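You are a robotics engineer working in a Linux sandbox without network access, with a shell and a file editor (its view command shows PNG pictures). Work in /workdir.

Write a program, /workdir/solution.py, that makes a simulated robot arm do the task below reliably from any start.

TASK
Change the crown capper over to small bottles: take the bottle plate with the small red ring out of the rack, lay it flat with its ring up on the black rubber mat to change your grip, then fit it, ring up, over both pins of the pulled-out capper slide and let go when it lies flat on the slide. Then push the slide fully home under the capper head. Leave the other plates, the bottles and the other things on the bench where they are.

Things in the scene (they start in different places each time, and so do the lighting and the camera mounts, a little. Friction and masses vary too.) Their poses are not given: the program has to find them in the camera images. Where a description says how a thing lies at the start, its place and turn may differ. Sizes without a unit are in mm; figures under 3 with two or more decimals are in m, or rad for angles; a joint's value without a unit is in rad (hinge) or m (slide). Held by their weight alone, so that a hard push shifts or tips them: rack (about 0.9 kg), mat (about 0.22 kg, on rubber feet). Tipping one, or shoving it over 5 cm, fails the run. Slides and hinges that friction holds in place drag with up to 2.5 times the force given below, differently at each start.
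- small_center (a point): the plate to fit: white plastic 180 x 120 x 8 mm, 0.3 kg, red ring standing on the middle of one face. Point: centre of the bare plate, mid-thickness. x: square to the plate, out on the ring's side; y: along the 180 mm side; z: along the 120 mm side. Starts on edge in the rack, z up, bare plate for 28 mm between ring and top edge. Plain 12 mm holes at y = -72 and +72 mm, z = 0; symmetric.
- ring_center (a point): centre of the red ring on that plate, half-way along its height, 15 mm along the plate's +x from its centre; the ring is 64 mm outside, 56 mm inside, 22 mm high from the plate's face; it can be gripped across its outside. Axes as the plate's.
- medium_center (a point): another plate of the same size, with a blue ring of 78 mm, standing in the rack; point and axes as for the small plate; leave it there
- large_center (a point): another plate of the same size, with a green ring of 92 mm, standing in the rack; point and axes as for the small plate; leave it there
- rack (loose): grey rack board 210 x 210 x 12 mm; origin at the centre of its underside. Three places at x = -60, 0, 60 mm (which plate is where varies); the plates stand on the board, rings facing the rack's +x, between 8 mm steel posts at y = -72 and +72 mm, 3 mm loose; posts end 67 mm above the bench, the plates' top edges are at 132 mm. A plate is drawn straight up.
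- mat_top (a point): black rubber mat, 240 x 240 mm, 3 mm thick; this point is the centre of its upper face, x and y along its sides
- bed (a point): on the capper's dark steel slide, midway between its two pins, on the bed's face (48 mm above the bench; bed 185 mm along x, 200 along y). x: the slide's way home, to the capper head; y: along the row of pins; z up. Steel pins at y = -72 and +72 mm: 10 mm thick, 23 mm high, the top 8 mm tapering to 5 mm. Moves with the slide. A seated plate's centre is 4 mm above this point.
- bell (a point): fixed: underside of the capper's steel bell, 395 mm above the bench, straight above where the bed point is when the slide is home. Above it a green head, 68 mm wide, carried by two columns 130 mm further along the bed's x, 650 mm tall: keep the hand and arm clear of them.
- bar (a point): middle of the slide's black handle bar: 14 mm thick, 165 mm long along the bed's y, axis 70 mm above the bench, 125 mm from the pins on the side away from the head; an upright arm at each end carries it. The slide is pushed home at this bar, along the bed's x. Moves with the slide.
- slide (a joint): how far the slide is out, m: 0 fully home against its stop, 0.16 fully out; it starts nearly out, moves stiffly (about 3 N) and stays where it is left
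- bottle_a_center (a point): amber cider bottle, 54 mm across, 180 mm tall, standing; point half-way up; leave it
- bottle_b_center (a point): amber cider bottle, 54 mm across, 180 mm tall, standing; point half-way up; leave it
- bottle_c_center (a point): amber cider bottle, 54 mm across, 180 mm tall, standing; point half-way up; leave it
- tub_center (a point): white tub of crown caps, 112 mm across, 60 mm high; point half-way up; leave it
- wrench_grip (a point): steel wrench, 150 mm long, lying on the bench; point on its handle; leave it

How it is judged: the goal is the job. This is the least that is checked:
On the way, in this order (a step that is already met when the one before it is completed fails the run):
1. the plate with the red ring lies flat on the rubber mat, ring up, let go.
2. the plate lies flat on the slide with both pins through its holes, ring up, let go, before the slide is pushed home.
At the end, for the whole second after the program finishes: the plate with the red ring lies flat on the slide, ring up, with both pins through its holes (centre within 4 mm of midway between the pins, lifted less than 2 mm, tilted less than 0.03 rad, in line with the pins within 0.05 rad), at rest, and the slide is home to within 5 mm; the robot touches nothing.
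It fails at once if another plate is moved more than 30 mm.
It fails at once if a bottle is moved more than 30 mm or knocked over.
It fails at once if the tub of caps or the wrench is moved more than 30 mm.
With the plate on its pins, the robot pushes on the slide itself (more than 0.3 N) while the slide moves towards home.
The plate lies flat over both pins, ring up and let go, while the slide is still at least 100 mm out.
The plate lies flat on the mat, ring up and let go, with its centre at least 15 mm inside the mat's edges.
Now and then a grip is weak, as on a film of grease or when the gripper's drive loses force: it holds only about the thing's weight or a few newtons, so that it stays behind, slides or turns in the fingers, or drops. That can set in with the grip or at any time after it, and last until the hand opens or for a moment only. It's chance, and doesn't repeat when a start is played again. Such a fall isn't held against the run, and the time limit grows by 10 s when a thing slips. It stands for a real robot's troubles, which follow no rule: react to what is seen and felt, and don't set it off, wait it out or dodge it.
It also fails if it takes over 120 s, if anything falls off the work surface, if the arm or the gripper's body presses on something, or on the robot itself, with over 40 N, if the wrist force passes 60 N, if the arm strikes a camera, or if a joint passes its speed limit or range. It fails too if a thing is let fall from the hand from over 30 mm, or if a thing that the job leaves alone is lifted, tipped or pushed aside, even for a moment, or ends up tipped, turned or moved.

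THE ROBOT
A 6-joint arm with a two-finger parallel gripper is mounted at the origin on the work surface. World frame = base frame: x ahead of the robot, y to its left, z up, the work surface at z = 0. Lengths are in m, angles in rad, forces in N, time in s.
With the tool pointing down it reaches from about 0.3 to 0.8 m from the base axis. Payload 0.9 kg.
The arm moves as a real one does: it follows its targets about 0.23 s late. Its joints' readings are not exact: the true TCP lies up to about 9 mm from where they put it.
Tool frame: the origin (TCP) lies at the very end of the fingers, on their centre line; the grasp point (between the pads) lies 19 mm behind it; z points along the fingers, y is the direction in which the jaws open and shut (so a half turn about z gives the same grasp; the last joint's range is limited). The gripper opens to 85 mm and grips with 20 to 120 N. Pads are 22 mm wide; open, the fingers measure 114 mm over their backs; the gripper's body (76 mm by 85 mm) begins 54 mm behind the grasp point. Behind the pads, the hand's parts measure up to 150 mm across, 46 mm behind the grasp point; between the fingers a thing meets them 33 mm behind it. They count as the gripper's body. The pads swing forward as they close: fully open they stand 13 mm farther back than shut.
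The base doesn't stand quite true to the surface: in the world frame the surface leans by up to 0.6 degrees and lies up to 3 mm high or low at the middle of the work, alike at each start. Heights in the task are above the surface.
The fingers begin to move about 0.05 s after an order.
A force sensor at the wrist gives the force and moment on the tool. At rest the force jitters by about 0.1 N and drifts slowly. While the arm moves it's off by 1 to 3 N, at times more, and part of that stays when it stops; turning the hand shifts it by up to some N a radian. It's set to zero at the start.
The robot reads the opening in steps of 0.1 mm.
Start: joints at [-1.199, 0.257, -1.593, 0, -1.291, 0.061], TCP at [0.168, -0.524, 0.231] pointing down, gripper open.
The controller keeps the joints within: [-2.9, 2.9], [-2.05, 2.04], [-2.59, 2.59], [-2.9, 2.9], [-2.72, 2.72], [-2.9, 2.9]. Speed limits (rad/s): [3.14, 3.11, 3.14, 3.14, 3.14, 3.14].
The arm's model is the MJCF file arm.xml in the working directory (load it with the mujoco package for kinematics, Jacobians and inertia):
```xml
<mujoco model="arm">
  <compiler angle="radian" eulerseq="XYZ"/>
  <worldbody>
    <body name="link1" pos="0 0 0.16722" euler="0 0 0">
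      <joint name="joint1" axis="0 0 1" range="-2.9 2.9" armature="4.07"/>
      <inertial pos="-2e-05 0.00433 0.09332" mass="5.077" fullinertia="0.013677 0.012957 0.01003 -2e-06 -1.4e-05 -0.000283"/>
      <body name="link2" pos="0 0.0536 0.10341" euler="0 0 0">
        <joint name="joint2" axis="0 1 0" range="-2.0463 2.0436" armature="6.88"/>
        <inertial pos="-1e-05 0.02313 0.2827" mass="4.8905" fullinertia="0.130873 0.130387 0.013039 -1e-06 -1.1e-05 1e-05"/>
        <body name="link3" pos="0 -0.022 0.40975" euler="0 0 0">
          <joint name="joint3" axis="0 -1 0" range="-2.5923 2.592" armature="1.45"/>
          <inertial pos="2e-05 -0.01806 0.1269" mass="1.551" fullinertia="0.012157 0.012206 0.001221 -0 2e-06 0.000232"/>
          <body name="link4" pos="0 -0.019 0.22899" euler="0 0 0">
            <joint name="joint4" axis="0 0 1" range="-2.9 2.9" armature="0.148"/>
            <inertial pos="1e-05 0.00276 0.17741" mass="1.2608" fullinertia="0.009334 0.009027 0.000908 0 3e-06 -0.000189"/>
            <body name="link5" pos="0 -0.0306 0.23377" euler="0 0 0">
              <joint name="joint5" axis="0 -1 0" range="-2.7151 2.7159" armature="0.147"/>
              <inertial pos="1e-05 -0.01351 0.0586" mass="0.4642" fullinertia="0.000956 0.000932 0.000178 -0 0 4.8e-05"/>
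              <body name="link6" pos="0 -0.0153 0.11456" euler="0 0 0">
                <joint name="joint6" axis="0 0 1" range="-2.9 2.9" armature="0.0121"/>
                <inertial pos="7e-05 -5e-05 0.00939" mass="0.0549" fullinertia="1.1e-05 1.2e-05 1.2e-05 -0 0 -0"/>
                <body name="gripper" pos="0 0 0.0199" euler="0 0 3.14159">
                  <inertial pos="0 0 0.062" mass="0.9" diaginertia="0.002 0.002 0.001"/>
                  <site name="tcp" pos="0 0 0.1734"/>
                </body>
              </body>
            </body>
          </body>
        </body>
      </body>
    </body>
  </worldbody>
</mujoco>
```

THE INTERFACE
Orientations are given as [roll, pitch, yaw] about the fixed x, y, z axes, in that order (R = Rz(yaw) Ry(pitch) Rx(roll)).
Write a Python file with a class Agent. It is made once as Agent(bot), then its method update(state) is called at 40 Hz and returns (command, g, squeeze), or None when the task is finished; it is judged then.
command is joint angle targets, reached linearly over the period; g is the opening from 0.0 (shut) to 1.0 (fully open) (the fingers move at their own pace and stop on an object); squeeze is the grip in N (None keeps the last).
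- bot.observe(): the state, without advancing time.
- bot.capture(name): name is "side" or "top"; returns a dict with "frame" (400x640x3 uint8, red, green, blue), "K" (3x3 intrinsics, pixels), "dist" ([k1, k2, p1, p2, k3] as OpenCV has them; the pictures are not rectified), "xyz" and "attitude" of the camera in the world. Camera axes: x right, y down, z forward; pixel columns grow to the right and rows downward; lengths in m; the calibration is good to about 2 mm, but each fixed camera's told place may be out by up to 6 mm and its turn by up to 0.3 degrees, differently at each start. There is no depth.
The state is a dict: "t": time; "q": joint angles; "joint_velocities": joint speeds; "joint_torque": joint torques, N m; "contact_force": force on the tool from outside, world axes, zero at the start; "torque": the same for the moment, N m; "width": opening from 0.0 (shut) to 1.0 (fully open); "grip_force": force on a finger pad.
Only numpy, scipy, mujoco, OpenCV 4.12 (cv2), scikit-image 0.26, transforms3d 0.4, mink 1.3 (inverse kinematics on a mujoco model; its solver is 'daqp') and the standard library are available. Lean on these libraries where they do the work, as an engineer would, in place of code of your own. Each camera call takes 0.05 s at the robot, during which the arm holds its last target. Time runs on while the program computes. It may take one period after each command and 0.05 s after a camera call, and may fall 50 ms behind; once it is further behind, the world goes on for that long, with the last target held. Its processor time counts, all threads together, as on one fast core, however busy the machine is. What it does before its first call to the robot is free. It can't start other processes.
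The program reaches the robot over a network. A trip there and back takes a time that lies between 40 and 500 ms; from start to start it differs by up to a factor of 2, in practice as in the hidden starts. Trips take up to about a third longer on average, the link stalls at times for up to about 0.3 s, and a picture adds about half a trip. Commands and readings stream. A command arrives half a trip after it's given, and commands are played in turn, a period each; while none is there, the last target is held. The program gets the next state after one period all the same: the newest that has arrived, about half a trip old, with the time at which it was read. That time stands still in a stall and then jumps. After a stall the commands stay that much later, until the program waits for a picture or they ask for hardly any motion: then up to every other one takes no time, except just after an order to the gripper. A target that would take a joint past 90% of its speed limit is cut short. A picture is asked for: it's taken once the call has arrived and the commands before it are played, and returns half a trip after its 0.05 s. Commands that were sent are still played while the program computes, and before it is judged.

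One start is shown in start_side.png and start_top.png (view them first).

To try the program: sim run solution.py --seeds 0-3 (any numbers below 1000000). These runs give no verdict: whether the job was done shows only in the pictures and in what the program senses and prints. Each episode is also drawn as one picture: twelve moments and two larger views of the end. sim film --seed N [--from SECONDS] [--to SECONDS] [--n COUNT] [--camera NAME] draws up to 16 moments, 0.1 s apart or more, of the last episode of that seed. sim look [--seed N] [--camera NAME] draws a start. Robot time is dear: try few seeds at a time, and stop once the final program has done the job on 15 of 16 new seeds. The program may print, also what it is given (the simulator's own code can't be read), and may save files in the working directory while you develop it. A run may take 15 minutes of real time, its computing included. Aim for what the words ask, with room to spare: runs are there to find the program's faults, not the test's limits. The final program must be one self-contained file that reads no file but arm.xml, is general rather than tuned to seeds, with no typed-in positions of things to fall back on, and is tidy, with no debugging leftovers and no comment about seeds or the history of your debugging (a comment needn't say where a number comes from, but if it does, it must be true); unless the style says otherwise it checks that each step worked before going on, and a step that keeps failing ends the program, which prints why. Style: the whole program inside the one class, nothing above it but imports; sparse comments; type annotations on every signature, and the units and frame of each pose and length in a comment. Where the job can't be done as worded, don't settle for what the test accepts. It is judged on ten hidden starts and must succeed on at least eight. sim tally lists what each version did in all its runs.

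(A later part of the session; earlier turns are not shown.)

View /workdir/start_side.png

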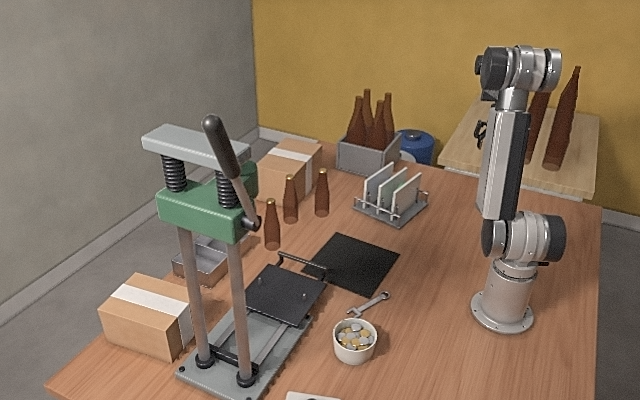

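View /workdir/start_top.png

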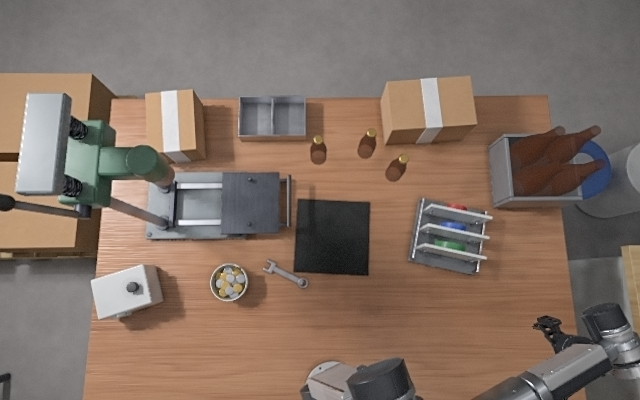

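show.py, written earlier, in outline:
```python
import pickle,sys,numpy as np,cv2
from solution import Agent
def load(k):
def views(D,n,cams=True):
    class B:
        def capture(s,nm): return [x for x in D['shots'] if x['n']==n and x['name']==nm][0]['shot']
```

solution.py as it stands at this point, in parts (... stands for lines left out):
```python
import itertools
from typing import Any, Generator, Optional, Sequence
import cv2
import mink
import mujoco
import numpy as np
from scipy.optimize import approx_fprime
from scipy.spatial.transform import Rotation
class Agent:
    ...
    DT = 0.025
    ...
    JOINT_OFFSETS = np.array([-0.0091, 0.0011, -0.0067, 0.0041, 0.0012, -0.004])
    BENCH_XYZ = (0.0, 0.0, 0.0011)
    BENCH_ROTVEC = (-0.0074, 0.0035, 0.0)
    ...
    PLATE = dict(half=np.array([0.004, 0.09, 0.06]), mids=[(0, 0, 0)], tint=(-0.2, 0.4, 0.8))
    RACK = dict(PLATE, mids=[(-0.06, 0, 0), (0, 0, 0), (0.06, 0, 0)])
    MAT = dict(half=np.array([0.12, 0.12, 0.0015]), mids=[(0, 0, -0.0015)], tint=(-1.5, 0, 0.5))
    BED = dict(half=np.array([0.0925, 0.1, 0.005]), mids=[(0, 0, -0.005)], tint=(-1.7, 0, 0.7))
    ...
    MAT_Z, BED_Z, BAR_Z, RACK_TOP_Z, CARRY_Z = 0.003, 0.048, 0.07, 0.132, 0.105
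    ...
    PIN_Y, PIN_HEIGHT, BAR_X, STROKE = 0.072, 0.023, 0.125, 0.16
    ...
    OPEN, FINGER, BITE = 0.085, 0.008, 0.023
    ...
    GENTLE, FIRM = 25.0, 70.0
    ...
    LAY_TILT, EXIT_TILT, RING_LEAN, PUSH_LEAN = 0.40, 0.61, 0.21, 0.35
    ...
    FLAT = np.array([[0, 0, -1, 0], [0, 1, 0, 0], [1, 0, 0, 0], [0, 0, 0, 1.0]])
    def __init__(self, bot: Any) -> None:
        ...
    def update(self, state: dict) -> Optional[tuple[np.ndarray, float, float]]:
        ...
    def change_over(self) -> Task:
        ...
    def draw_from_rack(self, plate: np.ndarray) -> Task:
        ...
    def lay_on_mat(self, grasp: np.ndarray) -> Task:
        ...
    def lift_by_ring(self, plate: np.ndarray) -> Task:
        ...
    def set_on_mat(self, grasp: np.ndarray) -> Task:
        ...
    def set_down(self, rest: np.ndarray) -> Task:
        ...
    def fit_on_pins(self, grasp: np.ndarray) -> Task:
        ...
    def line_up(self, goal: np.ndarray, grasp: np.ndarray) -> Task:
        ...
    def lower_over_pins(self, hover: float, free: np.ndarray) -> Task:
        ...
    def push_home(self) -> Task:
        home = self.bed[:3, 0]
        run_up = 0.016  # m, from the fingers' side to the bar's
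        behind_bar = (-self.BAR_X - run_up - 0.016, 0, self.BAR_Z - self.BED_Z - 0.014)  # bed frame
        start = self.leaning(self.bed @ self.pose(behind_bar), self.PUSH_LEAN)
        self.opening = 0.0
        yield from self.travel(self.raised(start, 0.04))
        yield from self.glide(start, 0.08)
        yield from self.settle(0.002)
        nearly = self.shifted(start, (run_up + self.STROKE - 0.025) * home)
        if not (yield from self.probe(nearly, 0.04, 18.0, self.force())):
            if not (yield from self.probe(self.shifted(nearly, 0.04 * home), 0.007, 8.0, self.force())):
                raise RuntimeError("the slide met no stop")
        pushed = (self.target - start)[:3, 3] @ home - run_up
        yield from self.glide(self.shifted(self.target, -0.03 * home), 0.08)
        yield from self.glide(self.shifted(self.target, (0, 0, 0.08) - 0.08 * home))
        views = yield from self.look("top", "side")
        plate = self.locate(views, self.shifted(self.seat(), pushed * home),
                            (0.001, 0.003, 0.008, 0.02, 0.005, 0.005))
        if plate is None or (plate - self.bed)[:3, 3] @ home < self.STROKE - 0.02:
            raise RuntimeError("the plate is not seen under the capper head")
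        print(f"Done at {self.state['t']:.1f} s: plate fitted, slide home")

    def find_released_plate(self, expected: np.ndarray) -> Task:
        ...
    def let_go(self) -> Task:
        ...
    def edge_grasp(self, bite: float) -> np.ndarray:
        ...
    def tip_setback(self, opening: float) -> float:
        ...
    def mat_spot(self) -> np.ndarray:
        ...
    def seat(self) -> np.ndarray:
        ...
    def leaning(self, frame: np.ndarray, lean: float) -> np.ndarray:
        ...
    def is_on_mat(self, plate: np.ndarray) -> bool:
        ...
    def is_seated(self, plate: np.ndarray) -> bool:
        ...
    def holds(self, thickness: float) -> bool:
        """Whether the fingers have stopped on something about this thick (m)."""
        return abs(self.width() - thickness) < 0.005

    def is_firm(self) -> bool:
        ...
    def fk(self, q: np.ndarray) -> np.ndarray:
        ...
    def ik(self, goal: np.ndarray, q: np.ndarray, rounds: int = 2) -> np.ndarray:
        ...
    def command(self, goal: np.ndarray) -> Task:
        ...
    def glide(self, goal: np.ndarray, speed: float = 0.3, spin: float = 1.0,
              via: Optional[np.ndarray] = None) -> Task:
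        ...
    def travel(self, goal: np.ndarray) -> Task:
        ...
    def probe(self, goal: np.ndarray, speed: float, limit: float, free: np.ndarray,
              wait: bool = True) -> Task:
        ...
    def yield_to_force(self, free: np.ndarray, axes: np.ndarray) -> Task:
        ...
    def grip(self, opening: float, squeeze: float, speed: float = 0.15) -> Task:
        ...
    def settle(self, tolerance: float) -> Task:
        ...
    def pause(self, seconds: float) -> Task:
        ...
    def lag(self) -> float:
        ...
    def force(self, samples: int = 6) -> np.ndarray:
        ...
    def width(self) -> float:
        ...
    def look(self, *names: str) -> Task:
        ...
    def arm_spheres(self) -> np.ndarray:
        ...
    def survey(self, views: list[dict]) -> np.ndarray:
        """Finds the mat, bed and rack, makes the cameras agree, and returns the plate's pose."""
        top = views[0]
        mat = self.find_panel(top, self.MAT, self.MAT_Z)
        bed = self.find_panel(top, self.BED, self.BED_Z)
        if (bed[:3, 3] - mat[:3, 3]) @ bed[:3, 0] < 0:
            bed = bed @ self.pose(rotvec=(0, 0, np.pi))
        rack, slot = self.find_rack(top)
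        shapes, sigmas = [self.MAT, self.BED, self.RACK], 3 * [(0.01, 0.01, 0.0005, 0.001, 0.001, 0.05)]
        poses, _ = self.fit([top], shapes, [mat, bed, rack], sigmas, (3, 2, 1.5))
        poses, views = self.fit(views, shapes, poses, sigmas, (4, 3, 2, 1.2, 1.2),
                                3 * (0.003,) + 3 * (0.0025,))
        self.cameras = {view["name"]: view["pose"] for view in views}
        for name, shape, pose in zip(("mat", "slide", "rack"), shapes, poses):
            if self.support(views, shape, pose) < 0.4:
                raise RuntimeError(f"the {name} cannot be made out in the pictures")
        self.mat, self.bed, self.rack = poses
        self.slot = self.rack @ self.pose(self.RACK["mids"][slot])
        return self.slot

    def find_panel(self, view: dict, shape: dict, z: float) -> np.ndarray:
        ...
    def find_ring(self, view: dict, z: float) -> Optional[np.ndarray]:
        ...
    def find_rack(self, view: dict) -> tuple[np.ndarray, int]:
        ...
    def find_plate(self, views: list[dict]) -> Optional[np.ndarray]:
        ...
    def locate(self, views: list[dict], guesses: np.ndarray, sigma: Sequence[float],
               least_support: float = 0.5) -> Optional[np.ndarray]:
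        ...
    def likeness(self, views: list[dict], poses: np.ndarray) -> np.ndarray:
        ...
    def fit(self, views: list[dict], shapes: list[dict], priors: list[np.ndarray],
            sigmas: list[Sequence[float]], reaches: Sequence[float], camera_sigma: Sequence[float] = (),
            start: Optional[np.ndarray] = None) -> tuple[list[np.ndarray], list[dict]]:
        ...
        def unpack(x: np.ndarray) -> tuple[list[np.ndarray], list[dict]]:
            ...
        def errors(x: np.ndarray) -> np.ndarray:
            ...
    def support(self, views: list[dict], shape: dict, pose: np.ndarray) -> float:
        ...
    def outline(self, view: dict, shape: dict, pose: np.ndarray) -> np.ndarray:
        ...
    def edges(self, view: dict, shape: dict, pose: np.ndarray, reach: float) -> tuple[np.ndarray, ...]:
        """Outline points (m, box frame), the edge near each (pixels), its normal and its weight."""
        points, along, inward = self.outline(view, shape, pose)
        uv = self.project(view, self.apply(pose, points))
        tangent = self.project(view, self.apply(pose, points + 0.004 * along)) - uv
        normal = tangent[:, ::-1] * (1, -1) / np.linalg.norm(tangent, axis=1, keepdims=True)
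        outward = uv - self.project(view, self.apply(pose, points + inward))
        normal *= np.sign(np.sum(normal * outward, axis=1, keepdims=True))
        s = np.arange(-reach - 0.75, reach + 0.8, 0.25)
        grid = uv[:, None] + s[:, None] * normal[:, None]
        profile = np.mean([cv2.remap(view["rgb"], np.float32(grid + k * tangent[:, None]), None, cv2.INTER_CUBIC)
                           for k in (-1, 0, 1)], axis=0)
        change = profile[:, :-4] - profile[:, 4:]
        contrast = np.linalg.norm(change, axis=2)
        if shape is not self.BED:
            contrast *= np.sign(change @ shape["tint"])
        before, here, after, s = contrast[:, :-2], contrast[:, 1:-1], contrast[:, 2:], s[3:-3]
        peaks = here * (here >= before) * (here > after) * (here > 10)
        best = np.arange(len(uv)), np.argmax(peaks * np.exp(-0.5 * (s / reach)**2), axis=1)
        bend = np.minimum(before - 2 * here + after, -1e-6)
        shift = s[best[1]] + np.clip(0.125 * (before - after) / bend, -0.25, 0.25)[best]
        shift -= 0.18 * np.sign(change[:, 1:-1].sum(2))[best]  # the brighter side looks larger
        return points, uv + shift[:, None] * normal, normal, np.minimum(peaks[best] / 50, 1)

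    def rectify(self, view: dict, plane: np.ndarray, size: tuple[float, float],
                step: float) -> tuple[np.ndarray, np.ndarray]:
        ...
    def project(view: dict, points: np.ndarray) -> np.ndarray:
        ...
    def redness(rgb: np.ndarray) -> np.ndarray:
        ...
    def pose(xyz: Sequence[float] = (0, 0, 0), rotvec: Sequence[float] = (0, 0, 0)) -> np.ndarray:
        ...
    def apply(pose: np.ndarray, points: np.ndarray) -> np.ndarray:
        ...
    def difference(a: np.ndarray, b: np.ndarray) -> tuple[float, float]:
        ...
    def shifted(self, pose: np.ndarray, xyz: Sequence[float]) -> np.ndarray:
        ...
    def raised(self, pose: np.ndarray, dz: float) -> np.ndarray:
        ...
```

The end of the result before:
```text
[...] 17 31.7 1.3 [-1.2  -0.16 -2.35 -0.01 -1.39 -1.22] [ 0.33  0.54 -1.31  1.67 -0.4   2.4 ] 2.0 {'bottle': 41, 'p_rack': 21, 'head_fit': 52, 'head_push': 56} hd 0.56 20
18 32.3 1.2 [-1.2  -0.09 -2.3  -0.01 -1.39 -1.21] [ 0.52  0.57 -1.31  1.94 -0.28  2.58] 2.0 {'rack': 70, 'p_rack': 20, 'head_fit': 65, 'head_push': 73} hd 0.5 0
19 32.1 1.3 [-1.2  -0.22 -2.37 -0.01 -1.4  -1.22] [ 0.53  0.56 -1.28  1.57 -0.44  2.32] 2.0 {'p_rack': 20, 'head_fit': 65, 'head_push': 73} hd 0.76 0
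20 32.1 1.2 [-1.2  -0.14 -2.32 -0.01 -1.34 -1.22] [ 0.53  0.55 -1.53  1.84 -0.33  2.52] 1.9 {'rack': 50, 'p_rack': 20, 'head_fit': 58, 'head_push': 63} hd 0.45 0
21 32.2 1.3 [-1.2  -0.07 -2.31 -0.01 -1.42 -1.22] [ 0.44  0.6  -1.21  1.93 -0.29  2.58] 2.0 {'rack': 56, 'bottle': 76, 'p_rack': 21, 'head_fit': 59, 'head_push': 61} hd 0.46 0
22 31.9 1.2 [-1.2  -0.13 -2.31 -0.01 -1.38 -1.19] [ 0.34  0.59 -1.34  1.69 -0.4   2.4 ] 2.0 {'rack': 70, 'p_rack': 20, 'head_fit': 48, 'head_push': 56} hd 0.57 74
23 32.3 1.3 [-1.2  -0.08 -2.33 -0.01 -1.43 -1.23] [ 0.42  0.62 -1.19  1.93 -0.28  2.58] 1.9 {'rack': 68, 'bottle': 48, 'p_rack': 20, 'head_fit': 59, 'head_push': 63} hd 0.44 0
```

```bash
cd /workdir; cat solution.py tail.py > dev.py; sim run dev.py --seeds 6-9
```

```text
seed 6: ran (66.94 s, 0.6 s of it while the program computed)
  peaks (forces smoothed over 0.04 s; joint_speed as a share of its limit): {'wrist_N': 27.58, 'joint_speed': 0.56}
  printed:
    0.9 draw_from_rack
    5.8   probe False left 0.0 peak [ 0.8 -0.4 -0.6] end [0.2 0.1 0.4]
    9.1   locate d [  1.6   0.2 -23. ] [ 2.7  6.6 -2.4] sup 0.87 w 0.0 f 0
    The grip on the plate's edge is weak: gripping again
    11.7   probe False left 0.0 peak [-0.7  0.2  0.9] end [ 0.3 -0.4  0.3]
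    15.4   locate d [-0.2  0.  -2.8] [-0.4  0.8 -0.2] sup 0.86 w 6.3 f 73
    16.0 lay_on_mat
    20.7   locate d [-0.   1.6 -1.8] [-2.6  1.   2.8] sup 0.99 w 6.3 f 73
    23.5   probe True left 6.0 peak [-3.8 -3.   8.4] end [-3.1 -2.8  7.5]
    28.7   locate d [ 0.1 -1.2  0.7] [-5.8 -0.1  0.1] sup 0.97 w 21.9 f 0
    28.7 lift_by_ring
    33.5   probe False left 0.0 peak [1.  1.2 0. ] end [ 0.3 -0.   0.4]
    35.9 fit_on_pins
    39.3   locate d [-0.3  1.1 -2. ] [ 2.6 -2.4  4.4] sup 1.00 w 61.9 f 76
    43.1   probe False left 0.0 peak [-0.3  0.2  0.6] end [ 0.2 -0.   0.4]
    44.2   probe False left 0.0 peak [-0.2  1.4  0.4] end [-0.3  1.   0.3]
    46.5   probe True left 8.4 peak [-5.6  0.  12.3] end [-5.6  0.1 12.2]
    49.8   locate d [ 0.2 -0.9  1.1] [-2.  -0.1  0.2] sup 1.00 w 85.0 f 0
    49.8 push_home
    56.6   probe False left 0.0 peak [-3.  -7.4  3.2] end [-1.8 -5.9  2.8]
    62.3   probe True left 12.1 peak [ -5.3 -18.8   9.1] end [ -4.2 -15.2   6.6]
    65.3   locate d [ 1.  -0.4  3.6] [-2.5 -3.1  1.5] sup 0.95 w 0.0 f 0
    Done at 65.3 s: plate fitted, slide home
    id 35867
seed 7: ran (54.28 s, 0.71 s of it while the program computed)
  peaks (forces smoothed over 0.04 s; joint_speed as a share of its limit): {'wrist_N': 21.89, 'joint_speed': 0.51}
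  printed:
    0.6 draw_from_rack
    5.3   probe False left 0.0 peak [ 0.6  0.2 -0.7] end [-0.2 -0.  -0. ]
    8.1   locate d [0.2 0.  0.5] [ 1.8  2.1 -2. ] sup 0.85 w 6.6 f 68
    8.8 lay_on_mat
    12.7   locate d [-0.8  0.2 -0.3] [4.4 1.3 2.3] sup 1.00 w 6.6 f 68
    15.3   probe True left 6.5 peak [-4.7 -1.8  7.6] end [-4.5 -1.7  7.4]
    19.8   locate d [ 0.1 -0.6  1.8] [ 1.7 -0.   0.2] sup 1.00 w 21.9 f 0
    19.8 lift_by_ring
    24.6   probe False left 0.0 peak [ 0.8 -0.3  1. ] end [ 0.1 -0.4  0. ]
    26.7 fit_on_pins
    30.0   locate d [-0.2  1.7 -0.7] [ 0.8 -1.5 -1.7] sup 1.00 w 62.0 f 77
    33.6   probe False left 0.0 peak [-0.5 -0.1  0.8] end [ 0.3 -0.1  0.3]
    34.7   probe False left 0.0 peak [-0.6 -0.5  0.6] end [-0.3 -0.1  0.3]
    37.3   probe True left 7.3 peak [-2.6 -2.  13. ] end [-2.6 -2.  12.8]
    39.8   locate d [ 0.1 -1.6  1.1] [ 3.6 -0.  -0.2] sup 0.98 w 85.0 f 0
    39.8 push_home
    46.5   probe False left 0.0 peak [-1.8 -7.8  1.6] end [ 1.2 -3.9  0.5]
    50.3   probe True left 23.1 peak [ -5.1 -16.   10.5] end [ -4.3 -12.1   7.7]
    52.7   locate d [ 0.7 -1.4  3.1] [ 0.  -1.2 -3.4] sup 0.85 w 0.0 f 0
    Done at 52.7 s: plate fitted, slide home
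    id 32263
seed 8: ran (60.57 s, 0.77 s of it while the program computed)
  peaks (forces smoothed over 0.04 s; joint_speed as a share of its limit): {'wrist_N': 24.65, 'joint_speed': 0.5}
  printed:
    0.8 draw_from_rack
    6.0   probe False left 0.0 peak [-0.9 -0.5 -0.5] end [-0.2 -0.2  0.2]
    9.0   locate d [-0.1 -0.1  0.2] [-4.3 -3.3 -0.4] sup 0.74 w 6.6 f 68
    9.7 lay_on_mat
    14.1   locate d [-1.2  1.8  2.2] [0.2 0.5 1. ] sup 1.00 w 6.6 f 69
    16.6   probe True left 7.2 peak [-4.9 -2.2  8.9] end [-4.9 -1.8  8.7]
    21.6   locate d [ 0.1 -1.8  0.6] [ 2.7 -0.   0.1] sup 1.00 w 21.9 f 0
    21.6 lift_by_ring
    26.5   probe False left 0.0 peak [0.8 0.8 0.2] end [0.7 0.4 0. ]
    28.7 fit_on_pins
    32.2   locate d [-0.5  0.7  0.6] [ 1.1 -3.2 -0.5] sup 0.82 w 61.9 f 77
    35.9   probe False left 0.0 peak [ 0.5 -0.5  0.1] end [ 0.1 -0.   0.1]
    37.0   probe False left 0.0 peak [-0.  -0.3  0.8] end [-0.1 -0.3  0.6]
    39.6   probe True left 7.5 peak [-2.4 -1.7 14.5] end [-2.3 -1.8 14.3]
    42.8   locate d [ 0.1 -1.   0.9] [ 0.9 -0.2 -0.1] sup 0.85 w 85.0 f 0
    42.8 push_home
    49.7   probe False left 0.0 peak [  7.4  -6.6 -10.1] end [ 7.1 -5.3 -8.9]
    56.0   probe True left 9.5 peak [ -5.2 -20.1  10.7] end [ -5.9 -12.9  10.9]
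    59.0   locate d [ 1.5 -0.5  6.9] [-0.3 -3.5 -3. ] sup 0.93 w 0.0 f 0
    Done at 59.0 s: plate fitted, slide home
    id 84288
seed 9: ran (63.96 s, 0.63 s of it while the program computed)
  peaks (forces smoothed over 0.04 s; joint_speed as a share of its limit): {'wrist_N': 23.65, 'joint_speed': 0.5}
  printed:
    0.7 draw_from_rack
    5.4   probe False left 0.0 peak [-0.   1.1  0.4] end [0.  0.1 0.2]
    9.4   yield [-3.8  0.1 11.1] -> [-2.2 -0.  17.8] moved [-2.8  0.2 -0. ] w 6.6
    10.8   locate d [3.6 0.4 2.2] [-2.1  1.  -3. ] sup 0.78 w 6.6 f 68
    11.5 lay_on_mat
    15.7   locate d [-2.  -3.8 -3.1] [4.8 8.1 3.4] sup 0.93 w 6.6 f 68
    17.9   probe True left 7.9 peak [-2.2 -4.2  8.7] end [-2.  -3.6  8.2]
    22.6   locate d [ 0.  -0.   1.8] [1.9 0.  0.1] sup 0.98 w 21.9 f 0
    22.6 lift_by_ring
    27.4   probe False left 0.0 peak [-0.5  0.6  0.9] end [-0.3  0.4  0.2]
    29.6 fit_on_pins
    32.3   locate d [-2.  -5.3  3.9] [-3.  -0.3 -0.8] sup 0.84 w 62.2 f 77
    33.8   locate d [-0.5  0.3 -0.1] [-2.1 -2.3 -2.7] sup 0.86 w 62.2 f 77
    38.0   probe False left 0.0 peak [-4.3  3.6  3.3] end [-4.3  3.5  3.2]
    38.8   yield [-4.3  3.5  3.2] -> [-1.6  1.2  1.1] moved [-1.1  0.9  0. ] w 62.2
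    40.0   probe False left 0.0 peak [-5.8  3.5  1.2] end [-5.5  3.4  1.3]
    40.8   yield [-5.5  3.4  1.3] -> [-1.7 -0.9  0.8] moved [-1.4  0.8  0. ] w 62.2
    45.0   probe True left 2.7 peak [-1.6 -3.9 11.2] end [-1.5 -3.8 11. ]
    47.6   locate d [-0.2  3.3 -3.8] [-10.4  -0.1  -0.1] sup 0.75 w 85.0 f 0
    47.6 push_home
    54.3   probe False left 0.0 peak [ 2.9 -4.7 -9. ] end [ 4.  -3.5 -4.6]
    59.9   probe True left 12.8 peak [ -4.9 -19.3  11.5] end [ -4.6 -16.2  10.8]
    62.4   locate d [-2.4  1.2  3.1] [ 1.6 -4.3 -4.3] sup 0.81 w 0.0 f 0
    Done at 62.4 s: plate fitted, slide home
    id 68766
seed 6 drawn, picture: /workdir/pics/film_41_6.png
seed 7 drawn, picture: /workdir/pics/film_41_7.png
seed 8 drawn, picture: /workdir/pics/film_41_8.png
seed 9 drawn, picture: /workdir/pics/film_41_9.png
4 run
```

View /workdir/pics/film_41_8.png

```bash
cd /workdir; python show.py 84288 log 45.5 56.5 8; python show.py 35867 log 6.5 9.5 6; cat > t5.py <<'E'
from show import *
import re
ids={int(re.findall(r'seed (\d+)',l)[0]):l.split()[-1] for l in open('d/ids.txt') if 'seed' in l}
class B:
    def capture(s,n): return s.d[n]
class A(Agent):
    def fit(s,*a,**k):
        r=Agent.fit(s,*a,**k); s.last=r; return r
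ims=[];O=[]
for sd,k in ids.items():
    b=B(); b.d=pickle.load(open(f'd/start_{k}.pkl','rb')); a=A(b); a.q=np.array([-1.199,0.257,-1.593,0,-1.291,0.061]); a.target=a.fk(a.q); a.state=dict(q=a.q,width=1)
    g=a.look('top','side')
    try:
        while True: next(g)
    except StopIteration as e: v=e.value
    P=a.survey(v); poses,vs=a.last; o=[]
    for v in vs:
        for y in (-.072,.072):
            im,xyz=a.rectify(v,a.bed@a.pose((0,y,.021)),(.03,.03),.0005); g=cv2.GaussianBlur(im.mean(2),(0,0),3); at=np.unravel_index(g.argmax(),g.shape); o+=[(at[1]-30)/2,(at[0]-30)/2]
    dc=[(v['pose'][:3,3]-a.from_world[:3,3]-a.from_world[:3,:3]@b.d[v['name']]['xyz'])*1e3 for v in vs]
    print(sd,np.array(o),*dc); O.append(o)
    if sd in (9,1,14,21): ims+=[draw(a,v,a.bed,a.BED,6,60) for v in vs]
print(np.median(O,0),1.48*np.median(abs(O-np.median(O,0)),0))
cv2.imwrite('d/z.png',np.vstack([np.hstack(ims[i:i+2]) for i in range(0,4,2)])[...,::-1])
E
python t5.py
```

View /workdir/d/z.png

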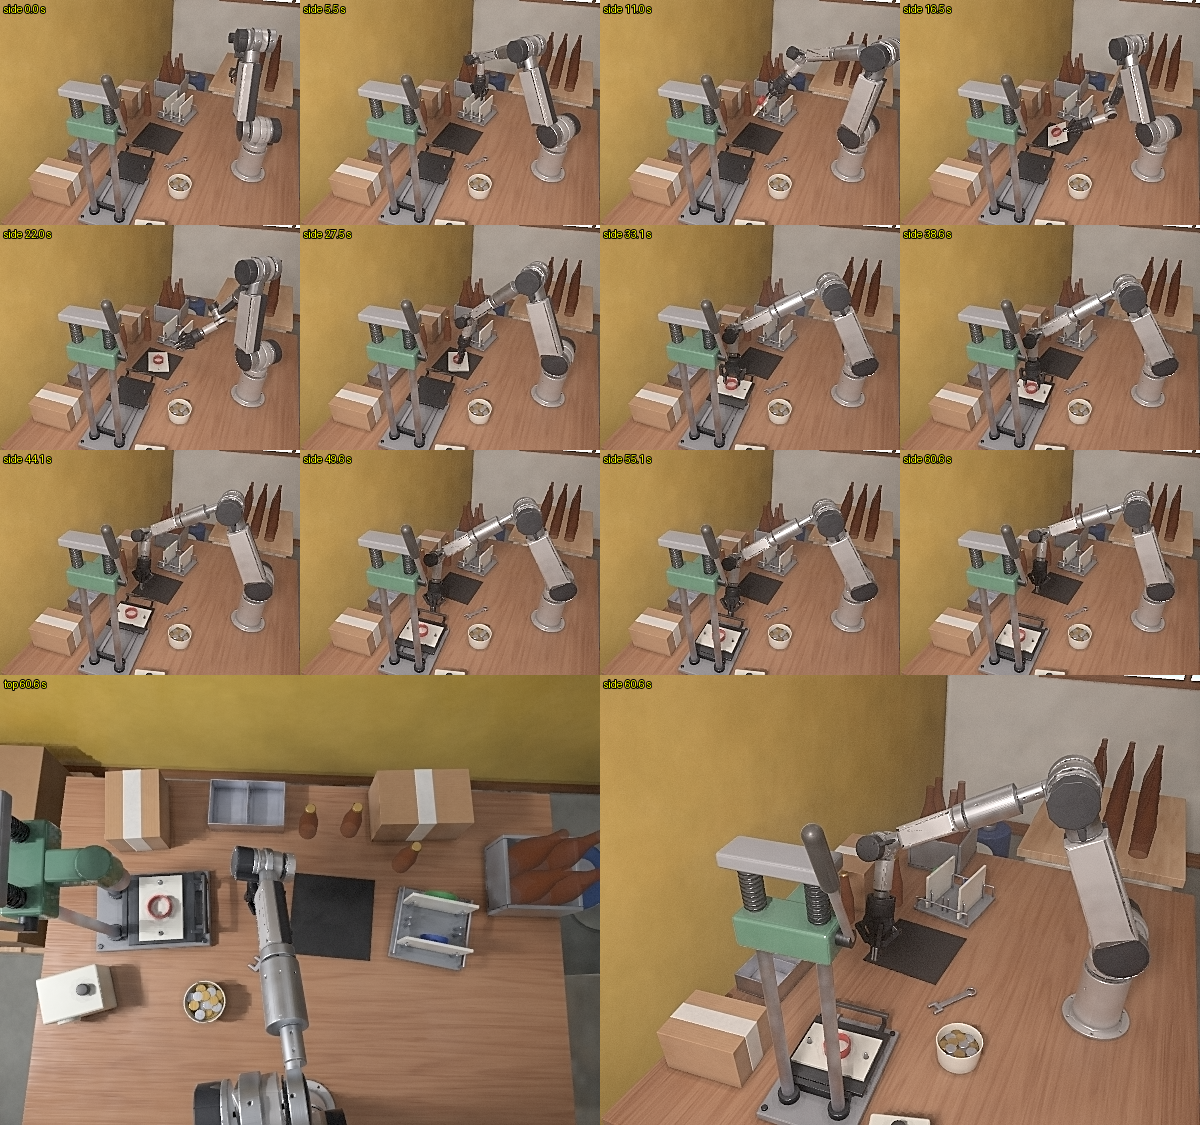

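```text
45.52 [566.5 121.8  55.6] [568.5 100.   55.3] [-0.5  0.3 -1.1] [-24.4  -2.    2. ] [0. 0.] 0.0
45.72 [565.8 129.7  55.6] [567.4 108.2  54.7] [-0.4  1.1 -1.4] [-23.2  -1.5   1.5] [0. 0.] 0.0
45.92 [565.1 137.6  55.6] [566.4 116.8  54.1] [ 0.2  0.6 -0.8] [-23.   -1.8   0.8] [0. 0.] 0.0
46.11 [564.4 145.5  55.6] [565.8 123.1  54. ] [-0.6 -5.  -2.4] [-125.4    2.     7.8] [0. 0.] 2.8
46.33 [563.7 153.4  55.6] [565.1 131.   54. ] [-1.  -5.9 -1.8] [-132.3    1.9    7.7] [0. 0.] 3.1
46.48 [563.  161.4  55.6] [564.6 137.   54. ] [-0.9 -5.9 -2.1] [-129.9    1.4    8.8] [0. 0.] 3.0
46.67 [562.3 169.3  55.6] [564.  144.1  54. ] [-0.2 -5.1 -0.8] [-128.3    1.3    7. ] [0. 0.] 3.0
46.92 [561.6 177.2  55.6] [563.1 154.   54. ] [-0.7 -5.  -1.4] [-128.    -0.4    7.1] [0. 0.] 3.0
47.11 [560.9 185.1  55.6] [562.5 161.6  54.1] [ 0.1 -5.6 -0.6] [-127.   -10.7    3. ] [0. 0.] 3.0
47.32 [560.2 193.   55.6] [561.7 169.8  54.1] [ 1.2 -5.7 -1.1] [-125.   -29.    -6.1] [-0.  0.] 3.0
47.47 [559.5 200.9  55.6] [561.3 174.4  54.1] [ 2.2 -5.5 -1.8] [-121.8  -46.4  -12.6] [-0.  0.] 2.9
47.73 [558.8 208.9  55.6] [560.8 180.1  54.1] [ 3.  -6.  -1.4] [-126.4  -64.1  -20.4] [-0.  0.] 3.1
47.92 [558.2 216.8  55.6] [560.2 187.1  54.1] [ 5.4 -4.8 -2.1] [-124.3  -98.6  -34.1] [-0.  0.] 3.1
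48.08 [557.5 224.7  55.7] [559.7 192.9  54.3] [ 5.7 -5.1 -7.4] [-160.7 -116.1  -40.6] [-0.  0.] 4.0
48.30 [556.8 232.6  55.7] [558.7 201.1  54.6] [  6.5  -5.9 -10.9] [-188.7 -116.5  -40.9] [-0.  0.] 4.6
48.51 [556.1 240.5  55.7] [557.9 209.3  54.7] [ 6.1 -5.  -9.3] [-182.6 -116.3  -39.5] [-0.  0.] 4.5
48.73 [555.5 247.5  55.7] [557.2 217.8  54.7] [  5.8  -5.3 -10. ] [-181.2 -115.8  -40.1] [-0.  0.] 4.4
48.85 [555.5 247.5  55.7] [556.8 222.8  54.7] [  5.8  -5.8 -10. ] [-180.4 -116.   -39.4] [-0.  0.] 4.4
49.12 [555.5 247.5  55.7] [555.9 233.3  54.8] [  5.9  -5.2 -10.1] [-179.3 -115.7  -38.8] [-0.  0.] 4.4
49.32 [555.5 247.5  55.7] [555.2 240.6  54.8] [ 6.1 -4.5 -9.7] [-172.7 -117.4  -40.8] [-0.  0.] 4.2
49.52 [555.5 247.5  55.7] [555.  243.5  54.8] [  6.2  -4.8 -10. ] [-172.8 -118.5  -40.9] [-0.  0.] 4.2
49.72 [555.5 247.6  55.7] [554.9 244.1  54.8] [ 6.3 -4.4 -9.6] [-173.4 -117.   -40.7] [-0.  0.] 4.2
49.90 [555.3 249.   55.7] [554.9 244.3  54.8] [ 6.2 -4.5 -9.5] [-173.6 -116.9  -40.5] [-0.  0.] 4.2
50.01 [555.2 250.4  55.7] [554.9 244.3  54.8] [ 6.  -4.6 -9.8] [-173.2 -117.2  -39.7] [-0.  0.] 4.2
50.31 [555.1 251.8  55.7] [554.9 245.1  54.8] [ 5.9 -4.5 -9.5] [-172.8 -117.1  -40.2] [-0.  0.] 4.2
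50.53 [555.  253.2  55.7] [554.8 246.   54.8] [ 6.  -4.9 -9.5] [-173.8 -116.6  -40.3] [-0.  0.] 4.3
50.71 [554.8 254.6  55.7] [554.7 247.1  54.8] [ 6.  -4.6 -9.1] [-174.2 -117.2  -40.3] [-0.  0.] 4.3
50.91 [554.7 256.   55.7] [554.6 248.4  54.8] [ 5.8 -5.4 -9.6] [-173.9 -116.4  -40.6] [-0.  0.] 4.2
51.08 [554.6 257.4  55.7] [554.5 249.6  54.8] [  5.9  -5.3 -10.1] [-174.  -117.1  -40.8] [-0.  0.] 4.2
51.31 [554.5 258.8  55.7] [554.3 251.2  54.8] [ 6.1 -5.  -9.7] [-173.6 -117.6  -40.4] [-0.  0.] 4.2
51.45 [554.4 260.2  55.7] [554.2 252.2  54.8] [ 5.8 -5.  -9.3] [-173.3 -116.1  -40.5] [-0.  0.] 4.2
51.73 [554.2 261.6  55.7] [554.1 254.1  54.8] [ 6.2 -4.6 -9.8] [-173.5 -116.9  -41.2] [-0.  0.] 4.2
51.92 [554.1 262.9  55.7] [554.  255.5  54.8] [ 6.2 -5.2 -9.1] [-172.6 -117.2  -41.5] [-0.  0.] 4.2
52.11 [554.  264.3  55.7] [553.9 256.8  54.8] [ 6.2 -5.  -9.4] [-172.8 -117.3  -41.3] [-0.  0.] 4.2
52.28 [553.9 265.7  55.7] [553.7 258.   54.8] [ 5.9 -5.1 -9.6] [-173.6 -117.4  -40.1] [-0.  0.] 4.2
52.49 [553.8 267.1  55.7] [553.6 259.5  54.8] [ 6.1 -4.5 -9.3] [-173.2 -117.9  -41. ] [-0.  0.] 4.2
52.73 [553.6 268.5  55.7] [553.5 261.1  54.8] [ 6.  -4.6 -9. ] [-172.4 -118.5  -40.5] [-0.  0.] 4.2
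52.92 [553.5 269.9  55.7] [553.4 262.5  54.8] [ 6.4 -4.9 -9.5] [-172.9 -117.3  -40.9] [-0.  0.] 4.2
52.98 [553.4 271.3  55.7] [553.3 262.9  54.8] [ 6.6 -5.4 -9.7] [-172.5 -116.9  -41.5] [-0.  0.] 4.2
53.33 [553.3 272.7  55.7] [553.1 265.3  54.8] [ 6.5 -4.9 -9.8] [-173.  -117.2  -41.5] [-0.  0.] 4.2
53.48 [553.1 274.1  55.7] [553.  266.4  54.8] [ 6.3 -4.8 -9.6] [-172.8 -117.2  -41.8] [-0.  0.] 4.2
53.67 [553.  275.5  55.7] [552.9 267.6  54.8] [ 6.  -4.8 -9.3] [-172.6 -118.1  -40.9] [-0.  0.] 4.2
53.89 [552.9 276.9  55.7] [552.8 269.2  54.8] [ 6.  -5.6 -9.7] [-172.4 -117.9  -41.6] [-0.  0.] 4.2
54.13 [552.8 278.3  55.7] [552.6 270.9  54.8] [ 6.  -5.4 -9.3] [-171.3 -118.6  -41.4] [-0.  0.] 4.2
54.33 [552.7 279.6  55.7] [552.5 272.2  54.8] [ 6.3 -5.2 -9.4] [-171.8 -118.9  -41.7] [-0.  0.] 4.2
54.50 [552.5 281.   55.7] [552.4 273.4  54.9] [ 6.2 -5.  -9.7] [-173.  -118.4  -41.3] [-0.  0.] 4.2
54.73 [552.4 282.4  55.7] [552.3 275.   54.9] [ 6.2 -4.9 -9.6] [-172.1 -118.8  -41.3] [-0.  0.] 4.2
54.91 [552.3 283.8  55.7] [552.2 276.3  54.9] [ 5.9 -4.8 -9.5] [-172.6 -119.   -41.3] [-0.  0.] 4.2
55.12 [552.2 285.2  55.7] [552.1 277.7  54.8] [ 6.6 -9.2 -8.6] [-235.2 -125.1  -41.5] [-0.  0.] 6.1
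55.29 [552.1 277.8  54.8] [552.1 277.8  54.8] [  5.  -13.2  -5.8] [-285.1  -96.8  -27. ] [-0.  0.] 7.5
55.50 [552.1 277.8  54.8] [552.1 277.9  54.7] [  3.2 -18.4  -2.7] [-351.1  -66.6  -11.7] [0. 0.] 9.4
55.68 [552.1 277.8  54.8] [552.2 277.9  54.7] [  1.5 -23.5   0.1] [-409.   -38.2    2.8] [0. 0.] 11.0
55.91 [552.1 277.8  54.8] [552.2 277.9  54.7] [  0.3 -21.2   0.9] [-371.5  -22.2    7.5] [0. 0.] 10.0
56.11 [552.5 272.6  54.8] [552.2 277.7  54.6] [  1.5 -12.7   2.4] [-214.8  -35.1   -4.4] [0. 0.] 5.6
56.30 [554.4 251.   54.8] [552.2 277.7  54.6] [  1.1 -11.    4.4] [-177.4  -25.3   -2.5] [0. 0.] 4.6
56.38 [555.3 240.7  62. ] [552.2 277.7  54.6] [  1.  -10.3   4.2] [-165.3  -26.1   -2.9] [0. 0.] 4.3
6.52 [ 492.8 -317.2  109.1] [ 492.9 -317.   109.1] [ 0.7 -0.2 -0.1] [ 0.8 -2.1 -0.5] [14. 14.] 0.0
6.67 [ 492.8 -317.2  109.1] [ 492.9 -317.   109.1] [ 0.7 -0.1 -0.1] [ 0.4 -2.2 -0.7] [14. 14.] 0.0
6.84 [ 492.8 -317.2  109.1] [ 492.9 -317.   109.1] [ 0.5 -0.2 -0.1] [ 0.1 -2.2 -0.5] [14.   5.6] 0.0
6.97 [ 492.8 -317.2  109.1] [ 492.9 -317.   109.1] [ 0.5 -0.2  0.1] [ 0.2 -2.2 -0.5] [14.  0.] 0.0
7.09 [ 492.8 -317.2  109.1] [ 492.9 -317.   109.1] [ 0.5 -0.1 -0. ] [ 0.5 -2.2  0.2] [13.2  0. ] 0.0
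7.28 [ 492.8 -317.2  109.1] [ 493.  -317.1  109.3] [0.3 1.2 9.7] [31.4  3.7 -1. ] [6.6 0. ] 69.8
7.42 [ 492.8 -317.2  110.7] [ 493.  -317.1  109.2] [0.7 0.5 6.3] [11.7 -3.  -1.8] [6.6 0. ] 69.4
7.57 [ 492.8 -317.2  125.9] [ 492.9 -317.1  109.1] [ 0.6 -0.8 -0.4] [-5.9 -7.4  0.9] [7.8 0. ] 8.7
7.72 [ 492.8 -317.2  134.1] [ 492.9 -317.1  109.1] [ 0.8 -0.7 -0.3] [-5.5 -6.7  0.3] [7.8 0. ] 8.4
7.88 [ 492.8 -317.2  134.1] [ 492.9 -317.1  109.1] [ 0.6 -0.7 -0.2] [-6.2 -6.4  0.6] [7.8 0. ] 8.4
8.04 [ 492.8 -317.2  134.1] [ 490.9 -316.   112. ] [ 2.4 -0.6 -1.7] [  4.7 -50.7   0.9] [7.9 0. ] 7.7
8.16 [ 492.8 -317.2  134.1] [ 491.6 -316.5  122.2] [ 0.3 -0.3  0.4] [ 0.  -4.6 -0.7] [7.9 0. ] 3.5
8.32 [ 492.8 -317.2  134.1] [ 492.4 -317.1  130.4] [ 0.2 -0.3 -0.2] [ 0.8 -1.1 -0.4] [7.5 0. ] 8.2
8.48 [ 492.8 -317.2  134.1] [ 492.5 -317.1  132.6] [ 0.3 -0.3 -0.4] [ 0.6 -1.  -0.3] [7.3 0. ] 8.2
9.20 [ 492.8 -317.2  134.1] [ 492.8 -317.3  134.1] [ 0.3 -0.1 -0.1] [ 0.7 -1.9 -0.5] [ 0.  17.8] 0.0
9.32 [ 492.8 -317.2  134.1] [ 492.8 -317.3  134.1] [ 0.4 -0.3 -0.1] [ 0.3 -1.3  0.1] [ 0. 32.] 0.0
9.47 [ 492.8 -317.2  134.1] [ 492.8 -317.3  134.1] [ 0.4 -0.3 -0. ] [ 0.1 -1.7  0.5] [ 0. 32.] 0.0
0 [ 0.  -0.5  1.5 -1.  -1.5 -1.   0.   0.5] [-0.7 -1.8 -0.5] [1.1 2.7 5.1]
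1 [-0.5 -0.5 -0.5  0.5 -2.  -0.5 -2.  -2. ] [-0.3 -4.   2. ] [-0.4  6.3  4.5]
2 [ 2.   2.5  1.   0.   0.  -1.5 -0.5  0.5] [ 1.5 -0.2 -1.8] [-1.4 -0.   3.3]
3 [ 1.5 -1.   2.  -1.  -1.5 -1.  -1.  -1. ] [-0.1  0.3  0.2] [ 0.2 -1.   0.5]
4 [ 1.5  0.5 14.5 14.5 -1.  -1.  -1.  -1. ] [ 0.5 -1.   2.4] [-1.2  1.6  4.8]
5 [ 1.  -1.5 -0.5  0.   1.  -1.  -2.  -1. ] [-0.8 -1.6  0.2] [0.4 2.7 3.4]
6 [ 1.   2.   1.5  1.5  0.   0.5 -0.5  0.5] [ 1.1  0.5 -1.8] [-1.3 -1.   0.9]
7 [ 1.   0.5  1.   0.   0.5  0.  -0.5 -1.5] [ 2.1  0.6 -0.6] [-2.2 -1.   0.9]
8 [ 1.   0.   1.   0.5  0.  -1.   0.   1. ] [ 0.1 -1.9 -0.6] [0.3 2.4 1.9]
9 [  1.5   3.    2.5   3.5 -15.  -15.    6.5   4.5] [ 0.3 -1.7 -4.6] [0.2 3.1 4.7]
10 [ 0.  -1.5  1.5 -0.5 -0.5 -1.5 -1.  -1. ] [-0.1  0.2  0.7] [ 0.4 -0.2  3.5]
11 [ 0.5 -0.5  1.   1.   1.  -1.   0.5 -0.5] [ 2.  -1.7 -0.4] [-3.4  2.4  0.9]
12 [ 0.  -0.5  0.  -1.   0.  -1.5 -0.5 -2. ] [-0.8 -1.3  0.3] [0.8 1.4 0.8]
13 [ 0.5  0.   0.5  0.5 -1.5 -1.   2.5  2.5] [-0.8 -2.4 -4.5] [1.5 3.5 3.6]
14 [-0.5  1.5 -0.5  1.5 -1.   1.5 -0.5  2.5] [ 1.9 -2.9 -2.7] [-3.   4.1  2.4]
15 [-1.5 -1.  -0.5  0.   0.  -1.  -1.  -1. ] [-1.2 -2.4 -2.4] [1.3 3.3 4.2]
16 [ 1.5 -2.  -0.5 -1.5 -1.5 -1.   0.  -0.5] [ 1.7 -1.2 -0.6] [-2.8  1.5  2. ]
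17 [ 1.   1.5  1.5  0.  -1.5 -1.5  0.5  0.5] [ 1.5 -2.4  0.3] [-2.2  3.7  0.7]
18 [ 0.   0.5 -1.  -0.5 -0.5 -1.   2.   0. ] [-1.  -2.2  3.8] [0.8 3.2 4.6]
19 [ 0.5 -1.5  1.  -0.5  0.  -0.5 -1.5 -0.5] [ 2.1 -1.6  1.6] [-2.5  2.7  1.8]
20 [ 0.5  0.5  1.   0.   1.5  0.5 -2.  -0.5] [ 1.8 -0.3 -3.5] [-2.2  0.2  2.3]
21 [ 0.  -2.   2.  -1.  -1.5 -1.   0.5  0.5] [-0.6 -2.6 -4. ] [1.9 4.3 4.7]
22 [ 0.5  1.   0.5  1.5 11.  14.5  0.5  2.5] [ 0.1 -0.6 -3.1] [0.3 0.7 1.9]
23 [ 0.5 -1.5  1.  -1.5  0.5  0.  -0.5 -0.5] [ 0.3 -1.4 -1.8] [-0.1  1.9  4. ]
[ 0.5 -0.2  1.   0.  -0.2 -1.  -0.5 -0.5] [0.7 1.5 0.7 1.1 1.5 0.7 0.7 1.5]
```

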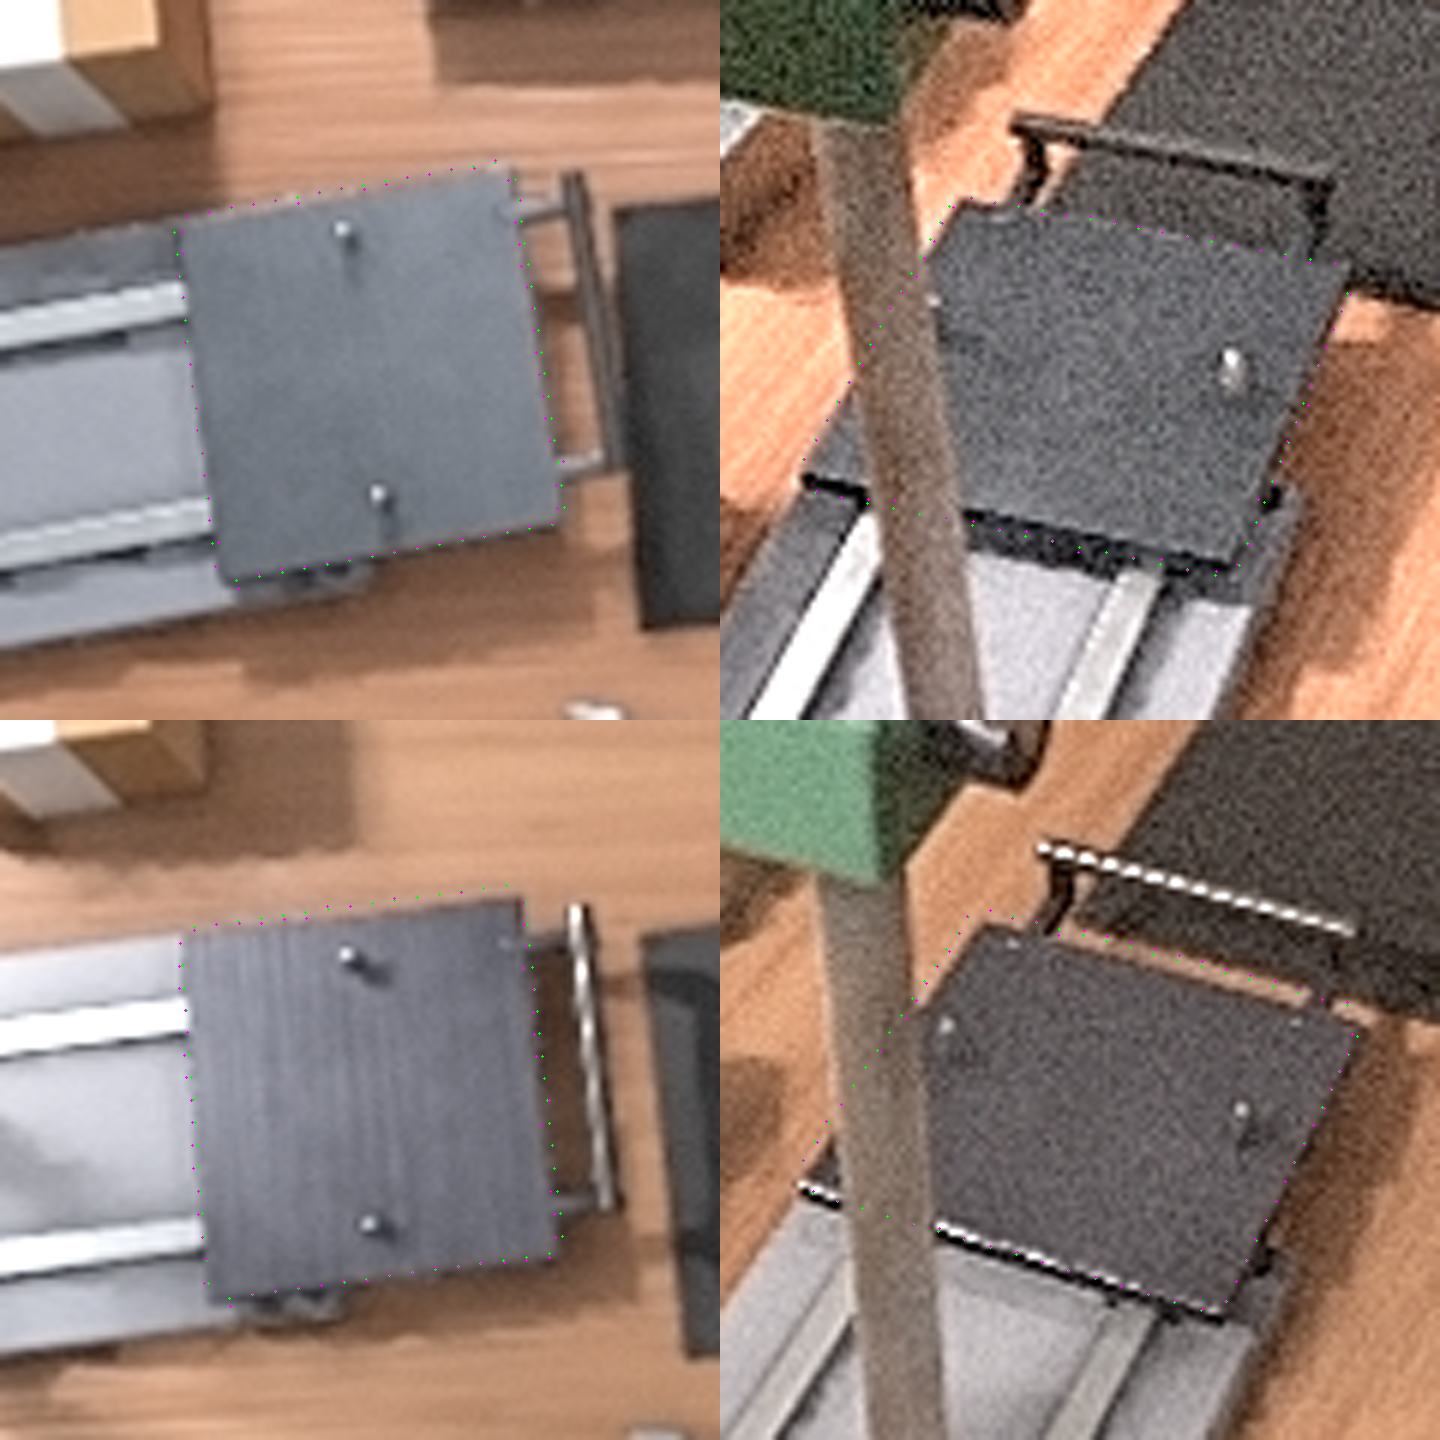

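```bash
cd /workdir; python - <<'E'
s=open('solution.py').read()
def rep(a,b):
    global s
    assert s.count(a)==1,(a,s.count(a)); s=s.replace(a,b)
rep('''        return points, uv + shift[:, None] * normal, normal, np.minimum(peaks[best] / 50, 1)
''','''        found = points, uv + shift[:, None] * normal, normal, np.minimum(peaks[best] / 50, 1)
        if shape is not self.BED:
            return found
        # The bed's lower edges are easily confused with its upper ones and with its shadow.
        found[3][points[:, 2] < -0.005] *= 0.4 if reach < 2 else 0.0
        return tuple(map(np.concatenate, zip(found, self.pin_glints(view, pose, reach))))

    def pin_glints(self, view: dict, bed: np.ndarray, reach: float) -> tuple[np.ndarray, ...]:
        """The bright tips of the pins, each given as two crossed edges."""
        rows = []
        for y in (-self.PIN_Y, self.PIN_Y):
            tip = np.array([0, y, self.PIN_HEIGHT - 0.002])
            du, dv = np.meshgrid(*2 * [np.arange(-reach - 1, reach + 1.1, 0.2)])
            grid = np.dstack([du, dv]) + self.project(view, self.apply(bed, tip))
            grey = cv2.remap(view["rgb"], np.float32(grid), None, cv2.INTER_CUBIC).mean(2)
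            grey = cv2.GaussianBlur(grey, (0, 0), 3)
            at = np.unravel_index(grey.argmax(), grey.shape)
            is_spot = np.hypot(du[at], dv[at]) < reach + 0.5
            weight = 2.0 * is_spot * min((grey[at] - np.median(grey)) / 30, 1)
            rows += [(tip, grid[at], normal, weight) for normal in np.eye(2)]
        return tuple(map(np.array, zip(*rows)))
''')
rep("return abs(self.width() - thickness) < 0.005","return 0.5 * thickness < self.width() < thickness + 0.006")
rep("@ home < self.STROKE - 0.02:","@ home < self.STROKE - 0.03:")
rep("(3, 2, 1.5))\n        poses, views","(3, 2, 1.5, 1.2))\n        poses, views")
rep("(4, 3, 2, 1.2, 1.2),","(4, 3, 2, 1.5, 1.2),")
open('solution.py','w').write(s)
E
python t5.py
```

```text
0 [ 0.   0.   1.  -0.5 -1.  -1.   0.   0.5] [-1.4 -2.2 -0.6] [1.9 3.1 5.1]
1 [ 0.  -1.   0.  -0.5 -0.5  0.  -1.5 -1.5] [ 0.4 -3.3  1.2] [-1.2  5.5  4.2]
2 [ 1.5  2.5  1.   0.   0.  -1.5  0.   0.5] [ 1.2 -0.6 -1.8] [-0.9  0.3  2.5]
3 [ 1.5 -1.   1.5 -1.  -1.  -1.  -1.  -0.5] [-0.3 -0.3  0.1] [ 0.4 -0.3  0.2]
4 [ 1.5  0.5 14.5 14.5 -0.5 -0.5 -1.  -1. ] [ 0.4 -1.3  2.5] [-1.1  2.   4.6]
5 [ 0.5 -1.5  0.   0.   0.  -0.5 -2.  -1. ] [-0.6 -1.2  0. ] [0.1 2.  3. ]
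6 [ 0.5  0.5  1.   0.5  0.  -0.5 -0.5 -0.5] [ 1.2 -0.  -1.2] [-1.3 -0.7 -0.5]
7 [ 0.5  1.   1.   0.   0.5  0.5 -0.5 -1. ] [ 2.1 -0.  -0.2] [-2.1 -0.4  0.7]
8 [ 1.   0.   0.5  0.   0.  -1.  -0.5  0.5] [-0.2 -2.1 -0.7] [0.7 2.5 0.9]
9 [ 0.5 -1.   0.   0.  -0.5  0.  -1.   0. ] [-0.7 -0.6 -1.9] [1.4 0.9 6.2]
10 [ 0.  -0.5  1.   0.5  0.  -1.  -1.  -0.5] [-0.2 -0.2  0.3] [0.5 0.3 3.1]
11 [ 0.5 -0.5  0.5  0.5  0.5 -0.5  0.  -0.5] [ 2.5 -1.2 -1.1] [-3.9  1.7  0.5]
12 [ 0.   0.   0.5 -0.5 -0.5 -0.5 -1.  -1. ] [-0.6 -0.7  0.1] [0.4 0.6 0.1]
13 [ 0.5 -1.   0.   0.  -1.5 -1.5  1.5  2. ] [-1.  -1.8 -5. ] [1.9 2.6 2.7]
14 [ 0.   0.   0.   0.  -1.  -0.5 -0.5  0. ] [ 1.1 -2.3 -2.8] [-1.9  3.3  1.8]
15 [-1.  -1.   0.   0.5 -0.5 -0.5 -1.  -0.5] [-1.5 -1.3 -2.7] [1.4 2.  3.5]
16 [ 1.5 -1.5 -0.5 -1.  -2.  -1.   0.  -0.5] [ 1.2 -1.2 -0.5] [-2.3  1.4  1.6]
17 [ 1.   1.   1.  -0.5 -2.  -2.   0.   0. ] [ 1.3 -2.6  1.1] [-1.9  3.7 -0.3]
18 [ 0.5  0.5  0.  -1.  -1.  -1.   1.5  0. ] [-0.6 -1.   3.5] [0.3 1.6 4.7]
19 [ 0.5 -1.   0.5  0.   0.  -0.5 -1.5 -0.5] [ 1.5 -2.1  1.4] [-1.9  3.3  1.7]
20 [ 0.5  0.5  1.   0.   1.   0.5 -2.  -1. ] [ 1.4 -0.4 -3. ] [-1.8  0.1  1.7]
21 [ 0.5 -1.5  1.5 -0.5 -1.  -1.   0.   0.5] [-1.5 -2.6 -3.7] [3.1 4.2 4.2]
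22 [ 0.5  0.   0.5  0.  14.5 14.5  0.   1. ] [-0.2 -0.5 -2.8] [0.7 0.6 1.1]
23 [ 0.5 -0.5  0.5 -0.5  0.   0.  -0.5 -0.5] [-0.4 -1.5 -1.8] [0.6 2.  4.3]
[ 0.5 -0.2  0.5  0.  -0.5 -0.5 -0.5 -0.5] [0.4 1.1 0.7 0.7 0.7 0.7 0.7 0.7]
```

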